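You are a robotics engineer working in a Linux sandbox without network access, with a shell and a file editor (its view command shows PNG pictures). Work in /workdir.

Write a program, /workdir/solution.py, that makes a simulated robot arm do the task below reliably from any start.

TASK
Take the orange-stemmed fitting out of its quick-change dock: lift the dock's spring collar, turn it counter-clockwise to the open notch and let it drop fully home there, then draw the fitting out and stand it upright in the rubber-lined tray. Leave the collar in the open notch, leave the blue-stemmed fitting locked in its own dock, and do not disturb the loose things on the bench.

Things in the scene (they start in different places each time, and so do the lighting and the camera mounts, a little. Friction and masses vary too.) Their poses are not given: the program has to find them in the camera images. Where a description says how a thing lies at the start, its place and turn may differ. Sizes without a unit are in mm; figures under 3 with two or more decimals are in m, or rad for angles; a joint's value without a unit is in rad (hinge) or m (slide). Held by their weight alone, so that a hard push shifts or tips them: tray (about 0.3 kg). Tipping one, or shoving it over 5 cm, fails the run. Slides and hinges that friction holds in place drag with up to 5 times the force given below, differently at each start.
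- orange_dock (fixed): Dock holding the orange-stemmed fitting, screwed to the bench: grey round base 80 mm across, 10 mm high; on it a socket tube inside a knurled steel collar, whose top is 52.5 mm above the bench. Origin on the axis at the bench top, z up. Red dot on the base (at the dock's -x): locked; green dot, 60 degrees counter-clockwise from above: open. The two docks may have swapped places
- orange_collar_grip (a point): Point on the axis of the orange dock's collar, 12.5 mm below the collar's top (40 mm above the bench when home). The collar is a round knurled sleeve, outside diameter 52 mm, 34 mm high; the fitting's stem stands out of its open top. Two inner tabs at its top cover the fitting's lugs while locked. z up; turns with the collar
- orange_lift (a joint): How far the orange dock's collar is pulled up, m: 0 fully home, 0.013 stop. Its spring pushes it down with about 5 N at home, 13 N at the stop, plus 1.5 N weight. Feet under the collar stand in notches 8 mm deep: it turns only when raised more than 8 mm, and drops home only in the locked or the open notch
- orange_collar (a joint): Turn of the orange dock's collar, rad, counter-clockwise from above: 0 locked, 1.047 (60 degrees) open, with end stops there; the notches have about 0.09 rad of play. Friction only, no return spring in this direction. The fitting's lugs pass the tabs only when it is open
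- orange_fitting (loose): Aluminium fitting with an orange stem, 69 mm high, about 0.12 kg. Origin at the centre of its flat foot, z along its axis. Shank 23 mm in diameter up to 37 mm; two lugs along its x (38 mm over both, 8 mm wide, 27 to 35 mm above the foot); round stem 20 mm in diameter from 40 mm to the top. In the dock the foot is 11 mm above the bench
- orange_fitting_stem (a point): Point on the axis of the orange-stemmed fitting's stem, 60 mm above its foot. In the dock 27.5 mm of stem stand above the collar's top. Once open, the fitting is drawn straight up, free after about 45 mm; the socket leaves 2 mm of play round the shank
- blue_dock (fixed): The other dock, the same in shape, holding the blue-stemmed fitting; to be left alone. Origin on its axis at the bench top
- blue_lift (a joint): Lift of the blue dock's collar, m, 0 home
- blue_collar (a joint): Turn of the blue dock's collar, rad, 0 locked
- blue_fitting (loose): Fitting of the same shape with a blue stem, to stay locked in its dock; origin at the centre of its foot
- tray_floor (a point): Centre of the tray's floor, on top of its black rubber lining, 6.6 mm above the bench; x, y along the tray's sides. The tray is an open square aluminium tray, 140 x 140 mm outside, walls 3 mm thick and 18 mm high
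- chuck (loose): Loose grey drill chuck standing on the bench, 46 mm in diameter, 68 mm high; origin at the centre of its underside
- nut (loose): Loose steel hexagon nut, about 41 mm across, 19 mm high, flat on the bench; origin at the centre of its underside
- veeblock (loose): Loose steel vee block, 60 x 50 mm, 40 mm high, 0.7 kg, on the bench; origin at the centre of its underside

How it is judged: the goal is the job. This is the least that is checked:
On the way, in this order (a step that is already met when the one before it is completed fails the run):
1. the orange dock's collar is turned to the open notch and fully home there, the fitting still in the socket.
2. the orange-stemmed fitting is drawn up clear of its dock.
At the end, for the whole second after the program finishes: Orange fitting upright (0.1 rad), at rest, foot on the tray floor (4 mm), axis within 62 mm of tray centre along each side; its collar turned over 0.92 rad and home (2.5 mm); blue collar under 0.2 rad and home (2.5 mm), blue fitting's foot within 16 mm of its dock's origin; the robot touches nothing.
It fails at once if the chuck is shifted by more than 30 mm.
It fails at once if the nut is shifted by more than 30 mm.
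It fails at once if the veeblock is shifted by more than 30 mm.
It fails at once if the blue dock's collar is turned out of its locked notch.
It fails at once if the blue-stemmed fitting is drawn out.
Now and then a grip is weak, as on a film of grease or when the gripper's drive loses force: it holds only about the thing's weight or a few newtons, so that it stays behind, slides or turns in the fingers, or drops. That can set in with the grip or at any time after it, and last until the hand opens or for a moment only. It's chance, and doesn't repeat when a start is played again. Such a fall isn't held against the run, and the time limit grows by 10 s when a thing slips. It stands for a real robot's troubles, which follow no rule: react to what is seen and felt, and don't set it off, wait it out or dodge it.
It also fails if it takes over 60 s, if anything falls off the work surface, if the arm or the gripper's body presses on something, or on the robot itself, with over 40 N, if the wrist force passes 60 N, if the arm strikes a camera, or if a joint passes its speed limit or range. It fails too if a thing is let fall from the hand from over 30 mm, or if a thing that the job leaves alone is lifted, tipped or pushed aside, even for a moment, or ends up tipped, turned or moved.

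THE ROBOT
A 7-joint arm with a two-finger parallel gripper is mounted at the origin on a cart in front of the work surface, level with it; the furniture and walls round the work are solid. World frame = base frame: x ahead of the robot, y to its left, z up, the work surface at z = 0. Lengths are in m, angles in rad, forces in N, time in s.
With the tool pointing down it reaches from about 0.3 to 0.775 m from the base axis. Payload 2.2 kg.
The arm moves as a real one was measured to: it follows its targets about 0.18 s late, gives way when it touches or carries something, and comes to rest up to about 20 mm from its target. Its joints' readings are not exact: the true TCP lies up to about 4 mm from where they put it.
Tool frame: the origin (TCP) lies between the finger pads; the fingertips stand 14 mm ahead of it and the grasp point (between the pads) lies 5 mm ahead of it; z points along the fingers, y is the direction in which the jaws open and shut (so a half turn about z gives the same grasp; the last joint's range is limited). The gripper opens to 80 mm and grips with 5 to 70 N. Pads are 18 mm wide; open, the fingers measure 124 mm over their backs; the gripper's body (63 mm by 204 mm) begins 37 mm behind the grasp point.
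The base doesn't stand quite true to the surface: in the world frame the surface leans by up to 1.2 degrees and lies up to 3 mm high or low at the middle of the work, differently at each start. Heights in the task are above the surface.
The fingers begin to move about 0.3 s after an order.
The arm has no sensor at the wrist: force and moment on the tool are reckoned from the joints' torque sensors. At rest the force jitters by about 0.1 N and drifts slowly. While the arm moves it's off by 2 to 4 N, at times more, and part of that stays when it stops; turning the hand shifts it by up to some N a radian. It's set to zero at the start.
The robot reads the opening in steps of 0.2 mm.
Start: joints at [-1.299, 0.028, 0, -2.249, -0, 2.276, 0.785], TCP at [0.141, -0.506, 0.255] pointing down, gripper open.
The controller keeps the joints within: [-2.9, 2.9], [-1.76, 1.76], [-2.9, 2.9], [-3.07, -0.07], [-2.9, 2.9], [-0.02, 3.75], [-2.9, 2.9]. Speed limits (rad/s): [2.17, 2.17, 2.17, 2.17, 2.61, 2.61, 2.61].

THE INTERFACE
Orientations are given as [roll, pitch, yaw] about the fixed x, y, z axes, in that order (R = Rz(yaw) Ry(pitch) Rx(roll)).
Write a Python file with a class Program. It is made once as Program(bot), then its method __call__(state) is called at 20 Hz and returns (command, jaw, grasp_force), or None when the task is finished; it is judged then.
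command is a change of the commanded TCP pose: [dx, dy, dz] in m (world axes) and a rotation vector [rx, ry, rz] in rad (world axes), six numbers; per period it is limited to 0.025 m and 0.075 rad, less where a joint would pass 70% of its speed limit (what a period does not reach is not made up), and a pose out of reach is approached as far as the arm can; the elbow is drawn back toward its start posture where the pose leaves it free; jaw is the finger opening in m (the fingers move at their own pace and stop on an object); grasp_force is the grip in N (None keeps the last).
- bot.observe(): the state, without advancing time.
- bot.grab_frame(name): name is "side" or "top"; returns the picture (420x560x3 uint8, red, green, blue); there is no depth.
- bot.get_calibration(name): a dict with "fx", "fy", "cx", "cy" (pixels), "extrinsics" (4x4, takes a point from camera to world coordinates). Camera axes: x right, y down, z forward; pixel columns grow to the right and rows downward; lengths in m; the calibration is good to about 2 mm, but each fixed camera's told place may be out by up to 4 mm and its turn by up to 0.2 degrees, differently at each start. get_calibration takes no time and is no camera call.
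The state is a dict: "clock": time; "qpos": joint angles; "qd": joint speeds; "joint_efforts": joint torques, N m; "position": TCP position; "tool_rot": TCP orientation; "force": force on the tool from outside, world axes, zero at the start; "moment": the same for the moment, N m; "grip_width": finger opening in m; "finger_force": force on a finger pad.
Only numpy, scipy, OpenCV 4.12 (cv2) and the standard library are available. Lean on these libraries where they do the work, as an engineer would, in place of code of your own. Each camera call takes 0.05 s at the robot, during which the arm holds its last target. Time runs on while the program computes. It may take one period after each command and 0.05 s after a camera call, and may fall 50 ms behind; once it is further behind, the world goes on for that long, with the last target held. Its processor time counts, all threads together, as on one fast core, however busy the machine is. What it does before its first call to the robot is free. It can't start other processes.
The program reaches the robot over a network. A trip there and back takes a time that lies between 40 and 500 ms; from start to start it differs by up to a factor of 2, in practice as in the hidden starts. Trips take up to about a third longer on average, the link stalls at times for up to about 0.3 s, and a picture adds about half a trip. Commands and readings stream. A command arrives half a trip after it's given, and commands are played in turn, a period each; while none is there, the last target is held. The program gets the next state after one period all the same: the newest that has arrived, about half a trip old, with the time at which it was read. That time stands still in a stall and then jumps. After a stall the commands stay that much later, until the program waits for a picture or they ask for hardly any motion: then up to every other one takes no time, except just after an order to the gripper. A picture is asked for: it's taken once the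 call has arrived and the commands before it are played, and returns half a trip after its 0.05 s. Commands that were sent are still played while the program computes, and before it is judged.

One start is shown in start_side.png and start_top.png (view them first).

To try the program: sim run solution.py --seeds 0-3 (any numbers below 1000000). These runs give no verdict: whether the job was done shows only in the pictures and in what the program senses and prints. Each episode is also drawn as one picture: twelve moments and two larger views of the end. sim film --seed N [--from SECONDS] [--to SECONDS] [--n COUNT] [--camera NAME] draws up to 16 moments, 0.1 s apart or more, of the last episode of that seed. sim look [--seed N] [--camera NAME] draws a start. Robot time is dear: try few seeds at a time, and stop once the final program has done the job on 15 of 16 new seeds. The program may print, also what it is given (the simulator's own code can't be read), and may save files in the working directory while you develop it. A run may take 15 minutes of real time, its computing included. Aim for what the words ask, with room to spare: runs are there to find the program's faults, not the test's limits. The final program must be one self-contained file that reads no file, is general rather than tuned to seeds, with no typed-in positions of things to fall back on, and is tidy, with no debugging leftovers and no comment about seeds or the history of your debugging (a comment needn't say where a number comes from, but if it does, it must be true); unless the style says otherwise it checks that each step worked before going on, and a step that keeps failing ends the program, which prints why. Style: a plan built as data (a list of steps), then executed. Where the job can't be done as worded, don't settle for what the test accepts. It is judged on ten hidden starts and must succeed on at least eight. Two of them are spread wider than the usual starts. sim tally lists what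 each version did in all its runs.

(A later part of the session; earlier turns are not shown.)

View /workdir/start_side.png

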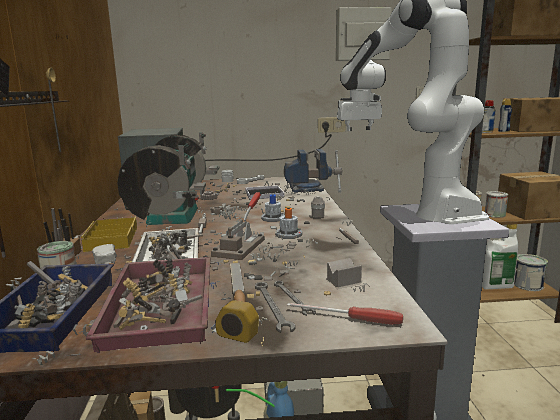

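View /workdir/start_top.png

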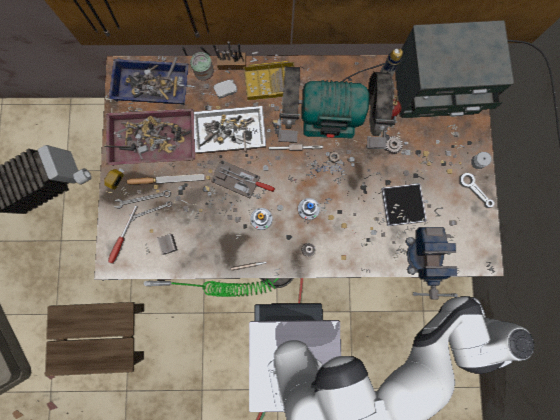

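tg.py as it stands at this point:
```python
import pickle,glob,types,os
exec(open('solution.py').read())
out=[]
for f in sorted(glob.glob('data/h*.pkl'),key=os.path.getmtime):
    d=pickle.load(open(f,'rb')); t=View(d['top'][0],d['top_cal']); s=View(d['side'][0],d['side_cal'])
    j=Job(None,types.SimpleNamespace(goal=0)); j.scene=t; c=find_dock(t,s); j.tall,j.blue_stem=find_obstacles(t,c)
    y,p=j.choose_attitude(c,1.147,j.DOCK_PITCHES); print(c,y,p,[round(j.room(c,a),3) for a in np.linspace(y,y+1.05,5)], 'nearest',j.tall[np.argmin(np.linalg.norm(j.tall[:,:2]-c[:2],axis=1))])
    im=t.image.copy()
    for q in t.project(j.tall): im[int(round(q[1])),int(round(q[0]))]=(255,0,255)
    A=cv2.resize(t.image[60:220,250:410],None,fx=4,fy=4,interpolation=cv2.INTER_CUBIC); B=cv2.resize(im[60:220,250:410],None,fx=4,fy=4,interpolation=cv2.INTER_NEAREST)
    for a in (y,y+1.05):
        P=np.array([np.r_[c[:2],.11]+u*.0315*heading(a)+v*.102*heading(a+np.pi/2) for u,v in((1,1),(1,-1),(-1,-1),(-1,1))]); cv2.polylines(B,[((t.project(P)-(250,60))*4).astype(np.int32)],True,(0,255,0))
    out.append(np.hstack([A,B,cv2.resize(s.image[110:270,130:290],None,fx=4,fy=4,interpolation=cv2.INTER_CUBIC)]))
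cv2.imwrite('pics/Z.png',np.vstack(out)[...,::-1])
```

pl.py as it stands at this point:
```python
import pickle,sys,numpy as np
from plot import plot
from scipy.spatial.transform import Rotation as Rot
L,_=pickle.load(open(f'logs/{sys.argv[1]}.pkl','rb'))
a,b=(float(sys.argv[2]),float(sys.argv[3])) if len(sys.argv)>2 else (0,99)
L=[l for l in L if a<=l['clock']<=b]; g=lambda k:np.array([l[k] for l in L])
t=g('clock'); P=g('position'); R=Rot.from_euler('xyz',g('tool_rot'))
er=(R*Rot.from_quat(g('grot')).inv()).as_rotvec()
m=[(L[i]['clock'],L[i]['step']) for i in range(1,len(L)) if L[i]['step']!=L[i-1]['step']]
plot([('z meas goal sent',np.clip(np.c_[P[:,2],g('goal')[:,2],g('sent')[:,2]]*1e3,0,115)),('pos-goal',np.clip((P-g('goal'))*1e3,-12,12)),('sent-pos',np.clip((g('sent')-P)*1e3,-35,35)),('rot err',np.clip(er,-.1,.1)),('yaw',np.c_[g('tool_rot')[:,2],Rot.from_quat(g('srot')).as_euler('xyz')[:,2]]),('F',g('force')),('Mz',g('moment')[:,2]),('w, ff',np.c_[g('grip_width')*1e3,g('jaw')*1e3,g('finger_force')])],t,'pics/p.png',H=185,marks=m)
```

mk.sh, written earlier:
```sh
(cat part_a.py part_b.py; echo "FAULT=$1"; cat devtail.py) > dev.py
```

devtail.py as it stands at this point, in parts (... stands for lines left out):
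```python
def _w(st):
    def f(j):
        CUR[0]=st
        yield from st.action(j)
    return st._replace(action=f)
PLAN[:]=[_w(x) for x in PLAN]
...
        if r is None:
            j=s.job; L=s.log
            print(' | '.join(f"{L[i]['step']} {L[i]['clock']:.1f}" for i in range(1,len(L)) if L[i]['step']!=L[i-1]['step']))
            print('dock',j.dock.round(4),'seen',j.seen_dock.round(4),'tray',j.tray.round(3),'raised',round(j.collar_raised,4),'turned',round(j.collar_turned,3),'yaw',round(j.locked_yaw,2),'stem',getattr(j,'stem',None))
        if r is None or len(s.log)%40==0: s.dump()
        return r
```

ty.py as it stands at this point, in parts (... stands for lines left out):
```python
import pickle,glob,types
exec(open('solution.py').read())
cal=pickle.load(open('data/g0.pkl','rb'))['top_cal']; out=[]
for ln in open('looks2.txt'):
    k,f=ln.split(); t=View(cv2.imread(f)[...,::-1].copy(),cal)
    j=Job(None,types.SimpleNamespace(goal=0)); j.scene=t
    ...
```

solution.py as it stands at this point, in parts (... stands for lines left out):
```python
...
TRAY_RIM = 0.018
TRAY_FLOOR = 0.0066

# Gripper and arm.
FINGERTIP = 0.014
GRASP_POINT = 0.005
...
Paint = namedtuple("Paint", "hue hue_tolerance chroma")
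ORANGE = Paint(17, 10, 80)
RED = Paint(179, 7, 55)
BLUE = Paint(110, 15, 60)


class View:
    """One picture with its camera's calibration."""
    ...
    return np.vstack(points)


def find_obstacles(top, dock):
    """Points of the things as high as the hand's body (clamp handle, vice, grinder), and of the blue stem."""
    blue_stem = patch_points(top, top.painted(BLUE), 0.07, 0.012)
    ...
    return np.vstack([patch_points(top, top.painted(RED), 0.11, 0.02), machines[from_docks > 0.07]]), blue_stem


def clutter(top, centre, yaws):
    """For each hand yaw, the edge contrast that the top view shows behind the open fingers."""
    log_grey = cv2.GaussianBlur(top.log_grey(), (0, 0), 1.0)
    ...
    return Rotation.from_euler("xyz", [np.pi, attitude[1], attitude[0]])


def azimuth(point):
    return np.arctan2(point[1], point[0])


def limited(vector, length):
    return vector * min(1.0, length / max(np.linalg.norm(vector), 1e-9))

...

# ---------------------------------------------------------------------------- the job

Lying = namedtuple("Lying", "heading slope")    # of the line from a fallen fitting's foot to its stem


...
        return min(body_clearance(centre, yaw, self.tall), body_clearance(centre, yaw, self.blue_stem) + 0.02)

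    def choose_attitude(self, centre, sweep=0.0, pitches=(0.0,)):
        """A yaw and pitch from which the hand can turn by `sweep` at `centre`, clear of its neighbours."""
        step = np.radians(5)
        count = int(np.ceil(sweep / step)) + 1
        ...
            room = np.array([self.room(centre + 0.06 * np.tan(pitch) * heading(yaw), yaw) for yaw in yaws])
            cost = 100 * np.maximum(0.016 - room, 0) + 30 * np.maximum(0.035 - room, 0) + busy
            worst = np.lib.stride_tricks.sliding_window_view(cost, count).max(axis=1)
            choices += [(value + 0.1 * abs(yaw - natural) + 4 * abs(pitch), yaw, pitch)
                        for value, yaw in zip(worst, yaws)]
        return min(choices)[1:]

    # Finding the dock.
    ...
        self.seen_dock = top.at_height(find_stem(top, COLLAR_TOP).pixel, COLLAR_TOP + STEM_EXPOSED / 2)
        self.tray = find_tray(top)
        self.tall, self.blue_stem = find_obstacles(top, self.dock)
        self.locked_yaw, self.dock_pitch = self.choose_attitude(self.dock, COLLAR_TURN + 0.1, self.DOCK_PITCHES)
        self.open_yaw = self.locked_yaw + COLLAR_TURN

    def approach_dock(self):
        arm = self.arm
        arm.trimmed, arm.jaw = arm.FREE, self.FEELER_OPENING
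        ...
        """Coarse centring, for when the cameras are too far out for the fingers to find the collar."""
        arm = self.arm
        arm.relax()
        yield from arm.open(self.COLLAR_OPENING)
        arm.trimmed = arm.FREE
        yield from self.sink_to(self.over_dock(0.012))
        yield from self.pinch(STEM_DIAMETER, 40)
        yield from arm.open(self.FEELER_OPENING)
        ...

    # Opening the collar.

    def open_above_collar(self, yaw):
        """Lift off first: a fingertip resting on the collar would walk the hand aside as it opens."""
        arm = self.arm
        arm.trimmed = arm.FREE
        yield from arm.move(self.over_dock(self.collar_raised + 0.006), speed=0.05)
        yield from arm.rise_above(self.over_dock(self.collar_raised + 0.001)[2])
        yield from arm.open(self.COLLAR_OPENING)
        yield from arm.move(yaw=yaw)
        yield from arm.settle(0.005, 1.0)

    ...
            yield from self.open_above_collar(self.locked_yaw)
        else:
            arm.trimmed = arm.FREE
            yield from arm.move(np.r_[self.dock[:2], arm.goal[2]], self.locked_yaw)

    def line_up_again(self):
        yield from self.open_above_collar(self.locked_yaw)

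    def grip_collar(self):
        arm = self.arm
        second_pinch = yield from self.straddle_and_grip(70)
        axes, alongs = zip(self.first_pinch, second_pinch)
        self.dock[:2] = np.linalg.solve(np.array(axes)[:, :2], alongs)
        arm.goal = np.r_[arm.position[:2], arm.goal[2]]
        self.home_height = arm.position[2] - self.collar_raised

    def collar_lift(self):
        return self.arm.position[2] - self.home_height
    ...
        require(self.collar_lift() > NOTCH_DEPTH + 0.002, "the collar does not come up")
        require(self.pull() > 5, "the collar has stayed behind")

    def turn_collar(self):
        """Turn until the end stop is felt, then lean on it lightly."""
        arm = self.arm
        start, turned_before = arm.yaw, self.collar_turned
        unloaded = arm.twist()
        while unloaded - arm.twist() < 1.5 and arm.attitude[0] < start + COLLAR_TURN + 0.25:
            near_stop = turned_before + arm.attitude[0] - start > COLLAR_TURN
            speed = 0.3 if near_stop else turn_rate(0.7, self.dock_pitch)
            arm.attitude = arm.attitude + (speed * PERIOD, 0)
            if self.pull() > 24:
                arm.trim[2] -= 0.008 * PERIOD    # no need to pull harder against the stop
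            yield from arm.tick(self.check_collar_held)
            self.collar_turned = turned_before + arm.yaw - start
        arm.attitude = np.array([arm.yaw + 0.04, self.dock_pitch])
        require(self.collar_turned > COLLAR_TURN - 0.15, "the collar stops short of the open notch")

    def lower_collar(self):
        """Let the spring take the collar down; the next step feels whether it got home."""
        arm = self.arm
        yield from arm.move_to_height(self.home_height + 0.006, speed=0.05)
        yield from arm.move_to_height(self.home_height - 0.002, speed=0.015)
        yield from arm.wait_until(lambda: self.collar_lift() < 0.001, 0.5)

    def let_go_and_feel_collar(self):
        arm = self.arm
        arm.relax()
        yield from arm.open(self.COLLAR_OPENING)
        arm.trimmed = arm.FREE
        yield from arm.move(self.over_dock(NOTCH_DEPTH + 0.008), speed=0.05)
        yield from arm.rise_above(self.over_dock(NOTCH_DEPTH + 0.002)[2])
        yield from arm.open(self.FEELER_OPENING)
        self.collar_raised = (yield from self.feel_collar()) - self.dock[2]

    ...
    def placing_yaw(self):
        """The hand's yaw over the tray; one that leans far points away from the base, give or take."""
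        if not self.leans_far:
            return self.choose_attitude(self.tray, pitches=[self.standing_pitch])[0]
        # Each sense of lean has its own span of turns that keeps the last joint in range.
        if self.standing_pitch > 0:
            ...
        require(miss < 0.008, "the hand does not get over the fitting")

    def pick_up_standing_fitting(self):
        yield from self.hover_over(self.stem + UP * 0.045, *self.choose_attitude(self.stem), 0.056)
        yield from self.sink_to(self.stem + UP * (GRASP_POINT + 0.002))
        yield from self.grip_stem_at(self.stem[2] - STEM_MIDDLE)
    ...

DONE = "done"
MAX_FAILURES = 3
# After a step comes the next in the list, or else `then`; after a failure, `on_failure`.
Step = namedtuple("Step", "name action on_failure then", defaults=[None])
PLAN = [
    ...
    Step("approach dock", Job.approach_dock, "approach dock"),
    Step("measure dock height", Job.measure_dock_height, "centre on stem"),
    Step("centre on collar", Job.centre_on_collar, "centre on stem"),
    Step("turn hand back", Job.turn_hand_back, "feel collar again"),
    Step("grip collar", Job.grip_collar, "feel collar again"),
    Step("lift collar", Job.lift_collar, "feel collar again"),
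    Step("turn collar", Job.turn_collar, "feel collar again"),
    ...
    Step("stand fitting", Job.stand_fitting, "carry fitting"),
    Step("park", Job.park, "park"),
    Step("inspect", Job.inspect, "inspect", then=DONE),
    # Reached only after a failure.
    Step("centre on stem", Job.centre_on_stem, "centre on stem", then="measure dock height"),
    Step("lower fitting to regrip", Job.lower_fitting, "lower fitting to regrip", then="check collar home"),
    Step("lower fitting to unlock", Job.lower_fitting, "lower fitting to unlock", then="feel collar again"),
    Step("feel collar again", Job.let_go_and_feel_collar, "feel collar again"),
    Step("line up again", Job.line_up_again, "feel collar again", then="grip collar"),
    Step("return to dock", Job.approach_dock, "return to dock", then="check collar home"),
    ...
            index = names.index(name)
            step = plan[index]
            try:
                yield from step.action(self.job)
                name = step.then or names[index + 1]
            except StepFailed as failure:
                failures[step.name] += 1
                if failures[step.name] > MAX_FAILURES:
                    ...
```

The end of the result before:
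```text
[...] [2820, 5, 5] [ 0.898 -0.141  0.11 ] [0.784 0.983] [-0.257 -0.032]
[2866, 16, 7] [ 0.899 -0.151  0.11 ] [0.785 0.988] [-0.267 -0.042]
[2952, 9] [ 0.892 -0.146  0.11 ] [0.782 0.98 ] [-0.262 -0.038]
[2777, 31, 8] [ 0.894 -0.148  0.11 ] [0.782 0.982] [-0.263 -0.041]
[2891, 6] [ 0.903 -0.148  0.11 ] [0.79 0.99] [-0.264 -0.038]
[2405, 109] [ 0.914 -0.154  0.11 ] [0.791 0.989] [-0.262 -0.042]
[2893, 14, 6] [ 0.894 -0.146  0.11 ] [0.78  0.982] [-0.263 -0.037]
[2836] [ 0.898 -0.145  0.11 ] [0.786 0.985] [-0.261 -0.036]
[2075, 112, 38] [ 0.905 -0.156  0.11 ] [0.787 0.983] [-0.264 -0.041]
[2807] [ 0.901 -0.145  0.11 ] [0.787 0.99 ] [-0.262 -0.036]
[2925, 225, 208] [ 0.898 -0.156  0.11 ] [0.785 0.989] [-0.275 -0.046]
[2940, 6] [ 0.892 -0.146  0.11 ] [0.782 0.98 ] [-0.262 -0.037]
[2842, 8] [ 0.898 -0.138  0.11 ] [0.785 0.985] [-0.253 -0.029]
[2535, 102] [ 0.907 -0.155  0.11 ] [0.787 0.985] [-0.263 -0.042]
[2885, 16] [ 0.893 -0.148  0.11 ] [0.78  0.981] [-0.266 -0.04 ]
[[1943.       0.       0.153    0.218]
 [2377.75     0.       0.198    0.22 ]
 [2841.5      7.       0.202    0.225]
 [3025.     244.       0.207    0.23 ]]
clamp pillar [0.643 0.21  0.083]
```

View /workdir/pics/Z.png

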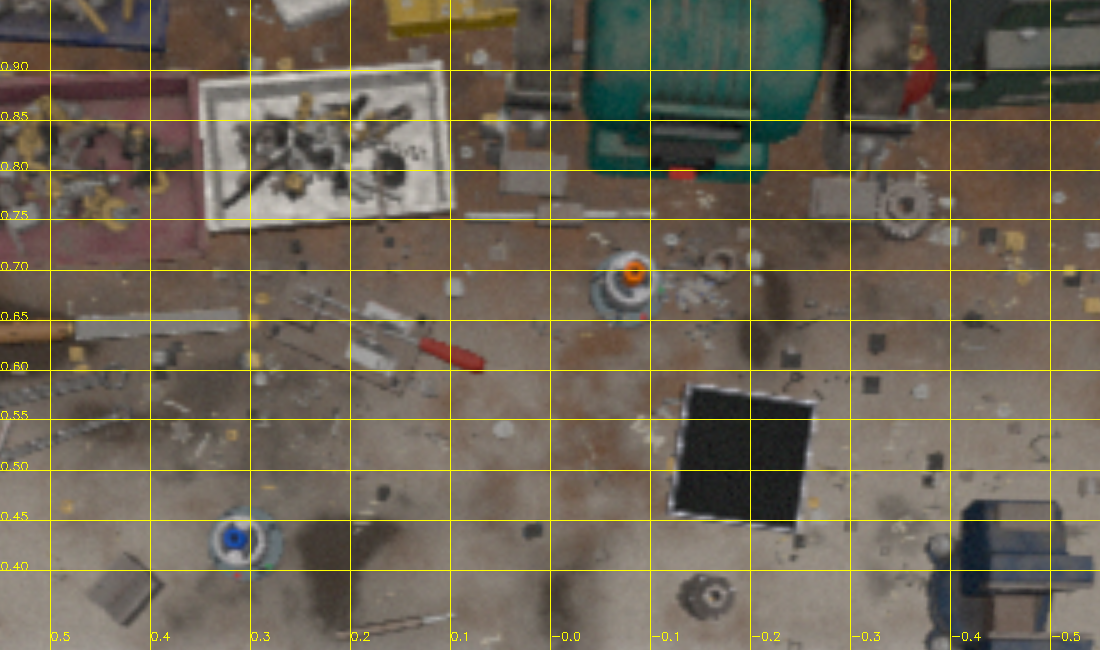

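```bash
cd /workdir; python3 - <<'E'
def rep(a,b,n=1):
    global s
    assert s.count(a)==n,(a,s.count(a)); s=s.replace(a,b)
s=open('part_a.py').read()
rep("BLUE = Paint(110, 15, 60)\n","BLUE = Paint(110, 15, 60)\nTEAL = Paint(88, 14, 18)\n")
rep('''# Gripper and arm.''','''# Bare metal parts of the bench's machines, placed by their painted parts: the length of the clamp's
# lever from the middle of its handle, and the grinder's front (tool rests) from the back of its motor.
CLAMP_LEVER = 0.19
GRINDER_FRONT = np.array([(-0.220, 0.205), (-0.222, 0.130), (-0.195, 0.050),
                          (-0.205, -0.040), (-0.250, -0.095), (-0.255, -0.175)])

# Gripper and arm.''')
a=s.index("def find_obstacles"); b=s.index("def clutter(")
s=s[:a]+'''def find_clamp(top, z):
    """Points of the toggle clamp's red handle and of the lever that runs on from it, away from the robot."""
    handle = patch_points(top, top.painted(RED), z, 0.02)
    handle = handle[within_reach(handle) & (np.abs(azimuth(handle.T)) < np.pi / 4)]
    if len(handle) == 0:
        return handle
    middle = handle.mean(axis=0)
    axis = np.linalg.svd(handle - middle, full_matrices=False)[2][0]
    return np.vstack([handle, np.linspace(middle, middle + np.sign(axis[0]) * CLAMP_LEVER * axis, 30)])


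def find_grinder(top, z):
    """Points along the front of the bench grinder."""
    motor = patch_points(top, top.painted(TEAL), z, 0.10)
    if len(motor) == 0:
        return motor
    back = np.percentile(motor[:, 0], 99), np.percentile(motor[:, 1], [1, 99]).mean()
    front = np.linspace(GRINDER_FRONT[:-1], GRINDER_FRONT[1:], 12).reshape(-1, 2) + back
    return np.c_[front, np.full(len(front), z)]


def find_obstacles(top, dock):
    """Points of the things as high as the hand's body (clamp, grinder, vice), and of the blue stem."""
    z = 0.11
    blue_stem = patch_points(top, top.painted(BLUE), 0.07, 0.012)
    blue_stem = blue_stem[within_reach(blue_stem)]
    vice = patch_points(top, top.dark_blue() & ~top.painted(TEAL), z, 0.05)
    docks = np.vstack([dock, blue_stem])    # in shade a dock looks dark blue too
    from_docks = np.linalg.norm(vice[:, None, :2] - docks[None, :, :2], axis=2).min(axis=1)
    return np.vstack([find_clamp(top, z), find_grinder(top, z), vice[from_docks > 0.07]]), blue_stem


'''+s[b:]
rep(" & ~top.painted(TEAL)","")
rep('''def wrap(''','''def azimuth(point):
    return np.arctan2(point[1], point[0])


def wrap(''')
open('part_a.py','w').write(s)
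s=open('part_b.py').read()
rep('''def azimuth(point):
    return np.arctan2(point[1], point[0])


''','')
rep('''        self.locked_yaw, self.dock_pitch = self.choose''','''        self.plan_turn()

    def plan_turn(self):
        self.locked_yaw, self.dock_pitch = self.choose''')
rep('''        yield from arm.open(self.COLLAR_OPENING)
        yield from arm.move(yaw=yaw)
''','''        yield from arm.open(self.COLLAR_OPENING)
        yield from self.swing_to(yaw)
''')
rep('''            yield from arm.move(np.r_[self.dock[:2], arm.goal[2]], self.locked_yaw)
''','''            yield from self.swing_to(self.locked_yaw)
''')
rep('''    def open_above_collar(''','''    def swing_to(self, yaw):
        """Turn the open hand about the dock's axis, feeling for anything in its body's way."""
        arm = self.arm
        twist, force = arm.twist(), arm.mean("force")

        def watch():
            pushed = np.linalg.norm(arm.mean("force") - force) > 16 or abs(arm.twist() - twist) > 1.3
            require(not pushed, "the hand strikes something as it turns", resume="plan another turn")

        yield from arm.move(np.r_[self.dock[:2], arm.goal[2]], yaw, watch=watch)
        yield from arm.wait_until(lambda: abs(arm.yaw - yaw) < 0.06, 0.8, watch)

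    def plan_another_turn(self):
        """Note the body's leading corners as blocked, back out and choose another sector."""
        arm = self.arm
        corner = BODY_HALF @ [heading(arm.yaw), heading(arm.yaw + np.pi / 2)]
        self.tall = np.vstack([self.tall, arm.position + corner, arm.position - corner])
        arm.relax()
        yield from arm.move(yaw=min(arm.yaw + 0.4, self.open_yaw))
        yield from arm.move_to_height(self.TRAVEL_HEIGHT)
        self.plan_turn()

    def open_above_collar(''')
rep('''    Step("lower fitting to regrip"''','''    Step("plan another turn", Job.plan_another_turn, "plan another turn", then="approach dock"),
    Step("lower fitting to regrip"''')
open('part_b.py','w').write(s)
E
cat part_a.py part_b.py > solution.py; python3 tg.py; python3 ty.py; python3 - <<'E'
import pickle,numpy as np
from scipy.spatial.transform import Rotation as R
for k in range(22):
    L,_=pickle.load(open(f'/workdir/logs/{k}.pkl','rb'))
    S=[l for l in L if l['step'] in('turn hand back','grip collar','grip_collar') and l['grip_width']>.074][:34]
    if not S: continue
    F=np.array([l['force'] for l in S]); tw=np.array([(l['moment']-np.cross(R.from_euler('xyz',l['tool_rot']).apply([0,0,.23]),l['force']))[2] for l in S])
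    print(k,np.linalg.norm(F-F[0],axis=1).max().round(1),np.abs(tw-tw[0]).max().round(2),end=' | ')
E
```

View /workdir/pics/Z.png

```text
[ 0.70181059 -0.08725752  0.05563157] -0.5226643034866728 -0.44999999999999996 [np.float64(-0.006), np.float64(0.012), np.float64(0.037), np.float64(0.026), np.float64(0.007)] nearest [ 0.78235734 -0.05867184  0.11      ]
[0.67601377 0.00388388 0.05256044] -0.7422877227059195 0.0 [np.float64(0.003), np.float64(0.027), np.float64(0.046), np.float64(0.023), np.float64(0.004)] nearest [0.76420385 0.00205282 0.11      ]
103 [-150.   18.  193.    0.  109.  184.   71.] [0.59 0.03 0.07] 169.5
106 [  0.  13. 145.   0.  50. 149.  68.] [ 0.65 -0.01  0.07] 194.0
117 [-150.   14.  125.    0.  128.  141.   54.] [0.54 0.08 0.07] 215.0
127 [ 0. 30. 16.  0. 37. 28. 85.] [0.46 0.09 0.07] 166.0
128 [  0.  23.  91.   0.  33.  88. 109.] [0.53 0.03 0.07] 229.0
129 [  0.  16. 396.   0.  36. 397.  48.] [ 0.65 -0.17  0.07] 159.5
130 [ 0. 16. 23.  0. 38. 22. 37.] [0.51 0.07 0.07] 147.5
136 [ 0. 21. 56.  0. -4. 71. 54.] [0.51 0.07 0.07] 142.0
150 [   0.  168.  206. -450.   14.  197.   50.] [0.36 0.34 0.07] 156.75
151 [  0.   6. 246.   0. 102. 236.  33.] [ 0.66 -0.04  0.07] 180.5
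157 [-450.   18.   66.    0.   68.   74.   44.] [0.58 0.06 0.07] 180.0
162 [  0.  15. 134.   0. 128. 132.  47.] [0.53 0.03 0.07] 175.0
163 [   0.   40.   47. -150.   19.   48.   55.] [0.48 0.16 0.07] 174.5
164 [ 0. 27. 17.  0. 37. 20. 79.] [0.49 0.13 0.07] 179.5
176 [-450.   20.   85.    0.   34.   80.   29.] [0.53 0.07 0.07] 164.25
0 9.9 0.52 | 1 2.8 0.13 | 2 4.9 0.34 | 3 3.6 0.16 | 4 8.3 0.14 | 5 2.5 0.6 | 6 5.1 0.21 | 7 3.6 1.11 | 8 4.7 0.05 | 9 3.6 0.33 | 10 3.3 0.65 | 11 4.5 0.04 | 12 3.9 0.2 | 13 5.8 0.5 | 14 8.1 1.36 | 15 3.3 0.27 | 16 2.9 0.39 | 17 3.9 0.33 | 18 5.1 0.13 | 19 2.4 0.41 | 20 4.7 0.22 | 21 6.4 0.36 |
```

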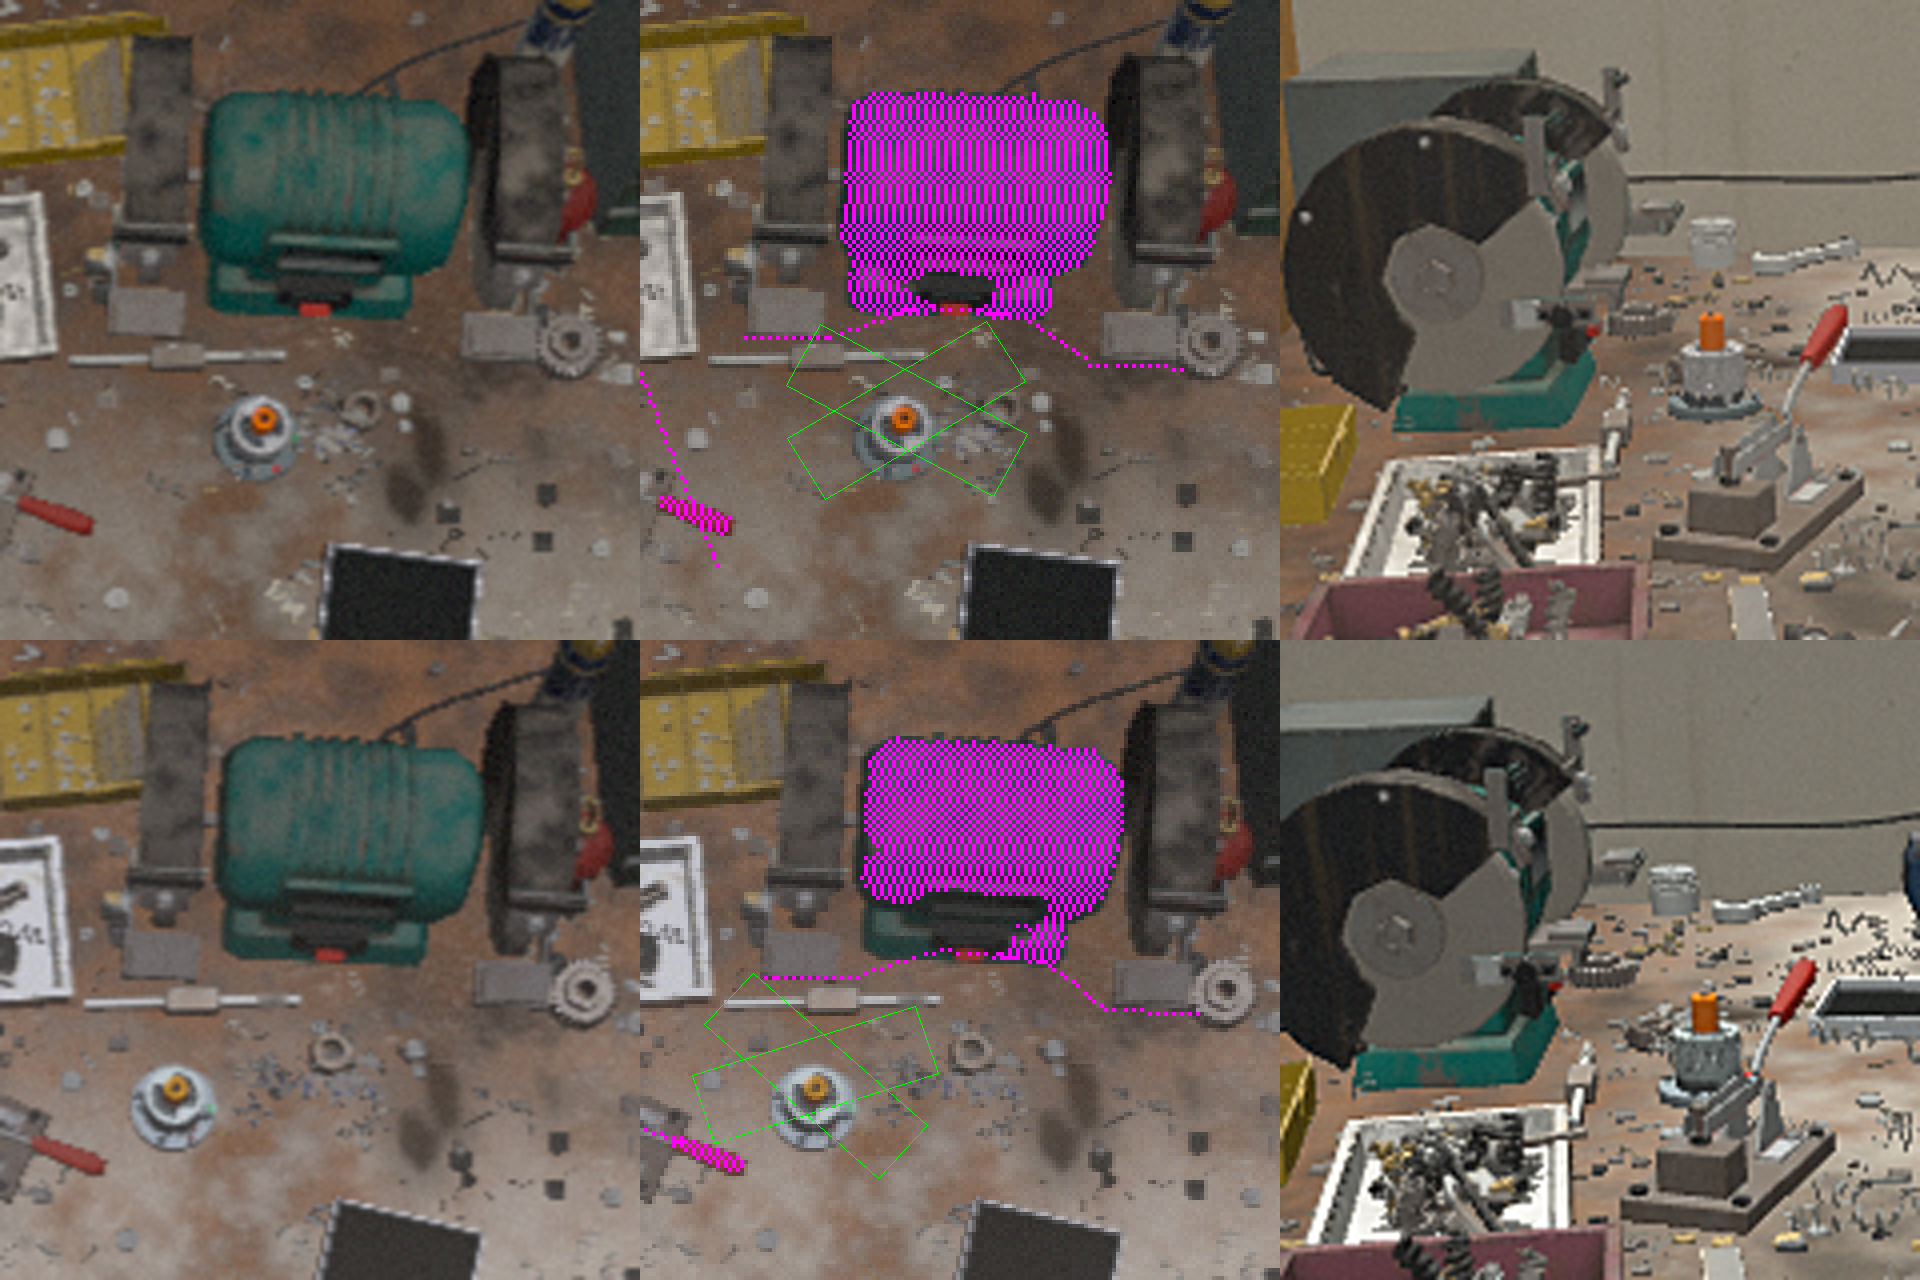

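```bash
cd /workdir; python3 - <<'E'
def rep(a,b,n=1):
    global s
    assert s.count(a)==n,(a,s.count(a)); s=s.replace(a,b)
s=open('part_a.py').read()
rep('''    handle = patch_points(top, top.painted(RED), z, 0.02)
    handle = handle[within_reach(handle) & (np.abs(azimuth(handle.T)) < np.pi / 4)]
    if len(handle) == 0:
        return handle
''','''    patches = [top.at_height(blob.pixels, z) for blob in top.blobs(top.painted(RED))]
    ahead = [patch for patch in patches if within_reach(patch[0]) and abs(azimuth(patch[0])) < 0.6]
    handle = max(ahead, key=len, default=[])
    if len(handle) < 30:
        return np.empty((0, 3))
''')
open('part_a.py','w').write(s)
s=open('part_b.py').read()
rep('''"""A yaw and pitch from which the hand can turn by `sweep` at `centre`, clear of its neighbours."""''','''"""The yaw and pitch from which the hand best clears its neighbours while turning by `sweep`."""''')
rep('''            choices += [(value + 0.1 * abs(yaw - natural) + 4 * abs(pitch), yaw, pitch)
''','''            choices += [Attitude(value + 0.1 * abs(yaw - natural) + 4 * abs(pitch), yaw, pitch)
''')
rep("return min(choices)[1:]","return min(choices)")
rep('''Lying = namedtuple(''','''Attitude = namedtuple("Attitude", "cost yaw pitch")
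Lying = namedtuple(''')
rep("pitches=[self.standing_pitch])[0]","pitches=[self.standing_pitch]).yaw")
rep("*self.choose_attitude(self.stem), 0.056","self.choose_attitude(self.stem).yaw, 0.0, 0.056")
a=s.index("    def plan_turn"); b=s.index("    def approach_dock")
s=s[:a]+'''    def plan_turn(self):
        """Turn the collar in one go if there is room for the hand's body, else in two bites."""
        half = COLLAR_TURN / 2 + 0.04
        whole, bite = (self.choose_attitude(self.dock, sweep + 0.1, self.DOCK_PITCHES) for sweep in (COLLAR_TURN, half))
        chosen, self.sweep = (whole, COLLAR_TURN) if whole.cost < bite.cost + 0.8 else (bite, half)
        self.start_yaw, self.end_yaw, self.dock_pitch = chosen.yaw, chosen.yaw + self.sweep, chosen.pitch

'''+s[b:]
s=s.replace("locked_yaw","start_yaw").replace("open_yaw","end_yaw")
rep("self.start_yaw = self.end_yaw = None    # the hand's yaw before and after the turn\n","self.start_yaw = self.end_yaw = None      # the hand's yaw before and after a turn\n        self.sweep = None           # the angle between them\n")
rep("abs(arm.twist() - twist) > 1.3","abs(arm.twist() - twist) > 2.0")
rep('''        self.dock[:2] = np.linalg.solve(np.array(axes)[:, :2], alongs)
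''','''        self.dock[:2] = np.linalg.solve(np.array(axes)[:, :2], alongs)
        require(np.linalg.norm((self.dock - arm.position)[:2]) < 0.006, "the collar is at the edge of the pads",
                resume="turn hand back")
''')
a=s.index("    def turn_collar"); b=s.index("    def lower_collar")
s=s[:a]+'''    def turn_collar(self):
        """Turn by one bite, or until the end stop is felt and then lean on that lightly."""
        arm = self.arm
        start, turned_before = arm.yaw, self.collar_turned
        last_bite = turned_before + self.sweep > COLLAR_TURN - 0.1
        unloaded = arm.twist()
        while unloaded - arm.twist() < 1.5 and arm.attitude[0] < start + self.sweep + (0.25 if last_bite else 0):
            near_stop = turned_before + arm.attitude[0] - start > COLLAR_TURN
            speed = 0.3 if near_stop else turn_rate(0.7, self.dock_pitch)
            arm.attitude = arm.attitude + (speed * PERIOD, 0)
            if self.pull() > 24:
                arm.trim[2] -= 0.008 * PERIOD    # no need to pull harder against the stop
            yield from arm.tick(self.check_collar_held)
            self.collar_turned = turned_before + arm.yaw - start
        if not last_bite:
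            yield from arm.wait(0.5, self.check_collar_held)
            self.collar_turned = turned_before + arm.yaw - start
            require(arm.yaw - start > self.sweep - 0.15, "the collar does not turn")
            return "rest collar between notches"
        arm.attitude = np.array([arm.yaw + 0.04, self.dock_pitch])
        require(self.collar_turned > COLLAR_TURN - 0.15, "the collar stops short of the open notch")

    def rest_collar(self):
        arm = self.arm
        yield from arm.move_to_height(self.home_height + NOTCH_DEPTH - 0.002, speed=0.04)
        yield from arm.wait(0.5)
        require(abs(self.collar_lift() - NOTCH_DEPTH) < 0.003, "the collar does not rest between the notches")
        self.collar_raised = NOTCH_DEPTH
        arm.relax()

'''+s[b:]
rep('''                yield from step.action(self.job)
                name = step.then or names[index + 1]
''','''                name = (yield from step.action(self.job)) or step.then or names[index + 1]
''')
rep("# After a step comes the next in the list, or else `then`; after a failure, `on_failure`.","# After a step comes the one it returns, or `then`, or the next in the list; after a failure, `on_failure`.")
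rep('''    # Reached only after a failure.
''','''    # Reached only when the turn is made in two bites.
    Step("rest collar between notches", Job.rest_collar, "feel collar again", then="turn hand back"),
    # Reached only after a failure.
''')
open('part_b.py','w').write(s)
s=open('devtail.py').read()
s=s.replace("        yield from st.action(j)","        return (yield from st.action(j))").replace("round(j.locked_yaw,2)","round(j.start_yaw,2),j.dock_pitch,j.sweep")
open('devtail.py','w').write(s)
E
cat part_a.py part_b.py > solution.py; awk 'length>120' solution.py; cat > ty.py <<'E'
import pickle,glob,types,os,time
exec(open('solution.py').read())
cal=pickle.load(open('data/g0.pkl','rb'))['top_cal']
V=[(f,View(d['top'][0],d['top_cal'])) for f in glob.glob('data/[gh]*.pkl') for d in [pickle.load(open(f,'rb'))]]
V+=[(ln.split()[0],View(cv2.imread(ln.split()[1])[...,::-1].copy(),cal)) for ln in open('looks2.txt')]
A=[]
for k,t in V:
    j=Job(None,types.SimpleNamespace(goal=0)); j.scene=t; j.dock=c=t.at_height(find_stem(t,.066).pixel,.066)
    j.tall,j.blue_stem=find_obstacles(t,c); t0=time.time(); j.plan_turn(); t0=time.time()-t0; p=j.dock_pitch
    cl=find_clamp(t,.11); A.append(np.r_[len(cl),cl[-1,:2],find_grinder(t,.11)[0,:2],t0])
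    r=min(body_clearance(c+.06*np.tan(p)*heading(a),a,j.tall) for a in np.linspace(j.start_yaw,j.end_yaw+.05,12))
    tr=find_tray(t); rt=j.room(tr,j.choose_attitude(tr).yaw)
    if p or j.sweep<1 or r<.02 or rt<.025: print(k,c.round(2),'pitch',round(p,2),'sweep',round(j.sweep,2),'room',round(r*1e3),'tray',round(rt*1e3))
print(np.percentile(A,[0,50,100],axis=0).round(3))
E
python3 ty.py; sh mk.sh None; sim run dev.py --seeds 1008; sim run dev.py --seeds 1010; python3 pl.py 22
```

View /workdir/pics/p.png

```text
data/h27889.pkl [ 0.71 -0.09  0.07] pitch -0.15 sweep 0.56 room 14 tray 96
data/h27687.pkl [0.68 0.   0.07] pitch 0.0 sweep 0.56 room 17 tray 140
103 [0.59 0.03 0.07] pitch -0.15 sweep 1.05 room 17 tray 71
106 [ 0.65 -0.01  0.07] pitch 0.0 sweep 1.05 room 11 tray 68
117 [0.54 0.08 0.07] pitch 0.0 sweep 0.56 room 16 tray 54
129 [ 0.65 -0.17  0.07] pitch 0.0 sweep 1.05 room 15 tray 48
151 [ 0.66 -0.04  0.07] pitch 0.0 sweep 0.56 room 17 tray 33
157 [0.58 0.06 0.07] pitch -0.45 sweep 1.05 room 19 tray 44
162 [0.53 0.03 0.07] pitch 0.0 sweep 1.05 room 18 tray 47
176 [0.53 0.07 0.07] pitch -0.15 sweep 1.05 room 22 tray 29
[[1.03e+02 6.53e-01 2.55e-01 7.26e-01 1.90e-02 2.07e-01]
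 [1.13e+02 6.79e-01 2.75e-01 7.56e-01 4.70e-02 3.12e-01]
 [1.26e+02 7.03e-01 2.97e-01 7.83e-01 7.40e-02 5.38e-01]]
seed 1008: ran (48.44 s, 0.62 s of it while the program computed)
  peaks (forces smoothed over 0.04 s; joint_speed as a share of its limit): {'wrist_N': 20.66, 'joint_speed': 0.42}
  printed:
    /workdir/logs/22.pkl
     46.8 s  done: the collar is home in the open notch and the fitting stands in the tray
    approach dock 0.0 | measure dock height 4.8 | centre on collar 7.0 | turn hand back 12.0 | grip collar 14.5 | lift collar 17.3 | turn collar 19.2 | rest collar between notches 20.6 | turn hand back 21.9 | grip collar 24.3 | lift collar 27.5 | turn collar 29.7 | lower collar 31.3 | check collar home 32.4 | grip stem 36.1 | draw fitting 37.2 | carry fitting 38.8 | stand fitting 40.1 | park 44.1 | inspect 46.5
    dock [ 0.7016 -0.0863  0.0557] seen [ 0.7067 -0.0869  0.0662] tray [ 0.524 -0.206  0.007] raised 0.0002 turned 1.075 yaw -0.28 -0.15 0.5635 stem [ 0.52353036 -0.2086848   0.06426714]
seed 1008 drawn, picture: /workdir/pics/film_48_1008.png
1 run
seed 1010: ran (42.83 s, 0.54 s of it while the program computed)
  peaks (forces smoothed over 0.04 s; joint_speed as a share of its limit): {'wrist_N': 19.99, 'joint_speed': 0.39}
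  printed:
    /workdir/logs/23.pkl
     41.1 s  done: the collar is home in the open notch and the fitting stands in the tray
    approach dock 0.0 | measure dock height 4.5 | centre on collar 6.6 | turn hand back 10.2 | grip collar 11.9 | lift collar 13.1 | turn collar 15.0 | rest collar between notches 16.3 | turn hand back 17.6 | grip collar 19.6 | lift collar 20.7 | turn collar 23.0 | lower collar 24.4 | check collar home 25.6 | grip stem 29.4 | draw fitting 30.6 | carry fitting 32.2 | stand fitting 33.8 | park 38.3 | inspect 40.8
    dock [0.6771 0.0037 0.0545] seen [0.6769 0.0039 0.0662] tray [ 0.502 -0.194  0.007] raised 0.0001 turned 1.043 yaw -0.59 0.0 0.5635 stem [ 0.50303504 -0.19864331  0.06314468]
seed 1010 drawn, picture: /workdir/pics/film_49_1010.png
1 run
```

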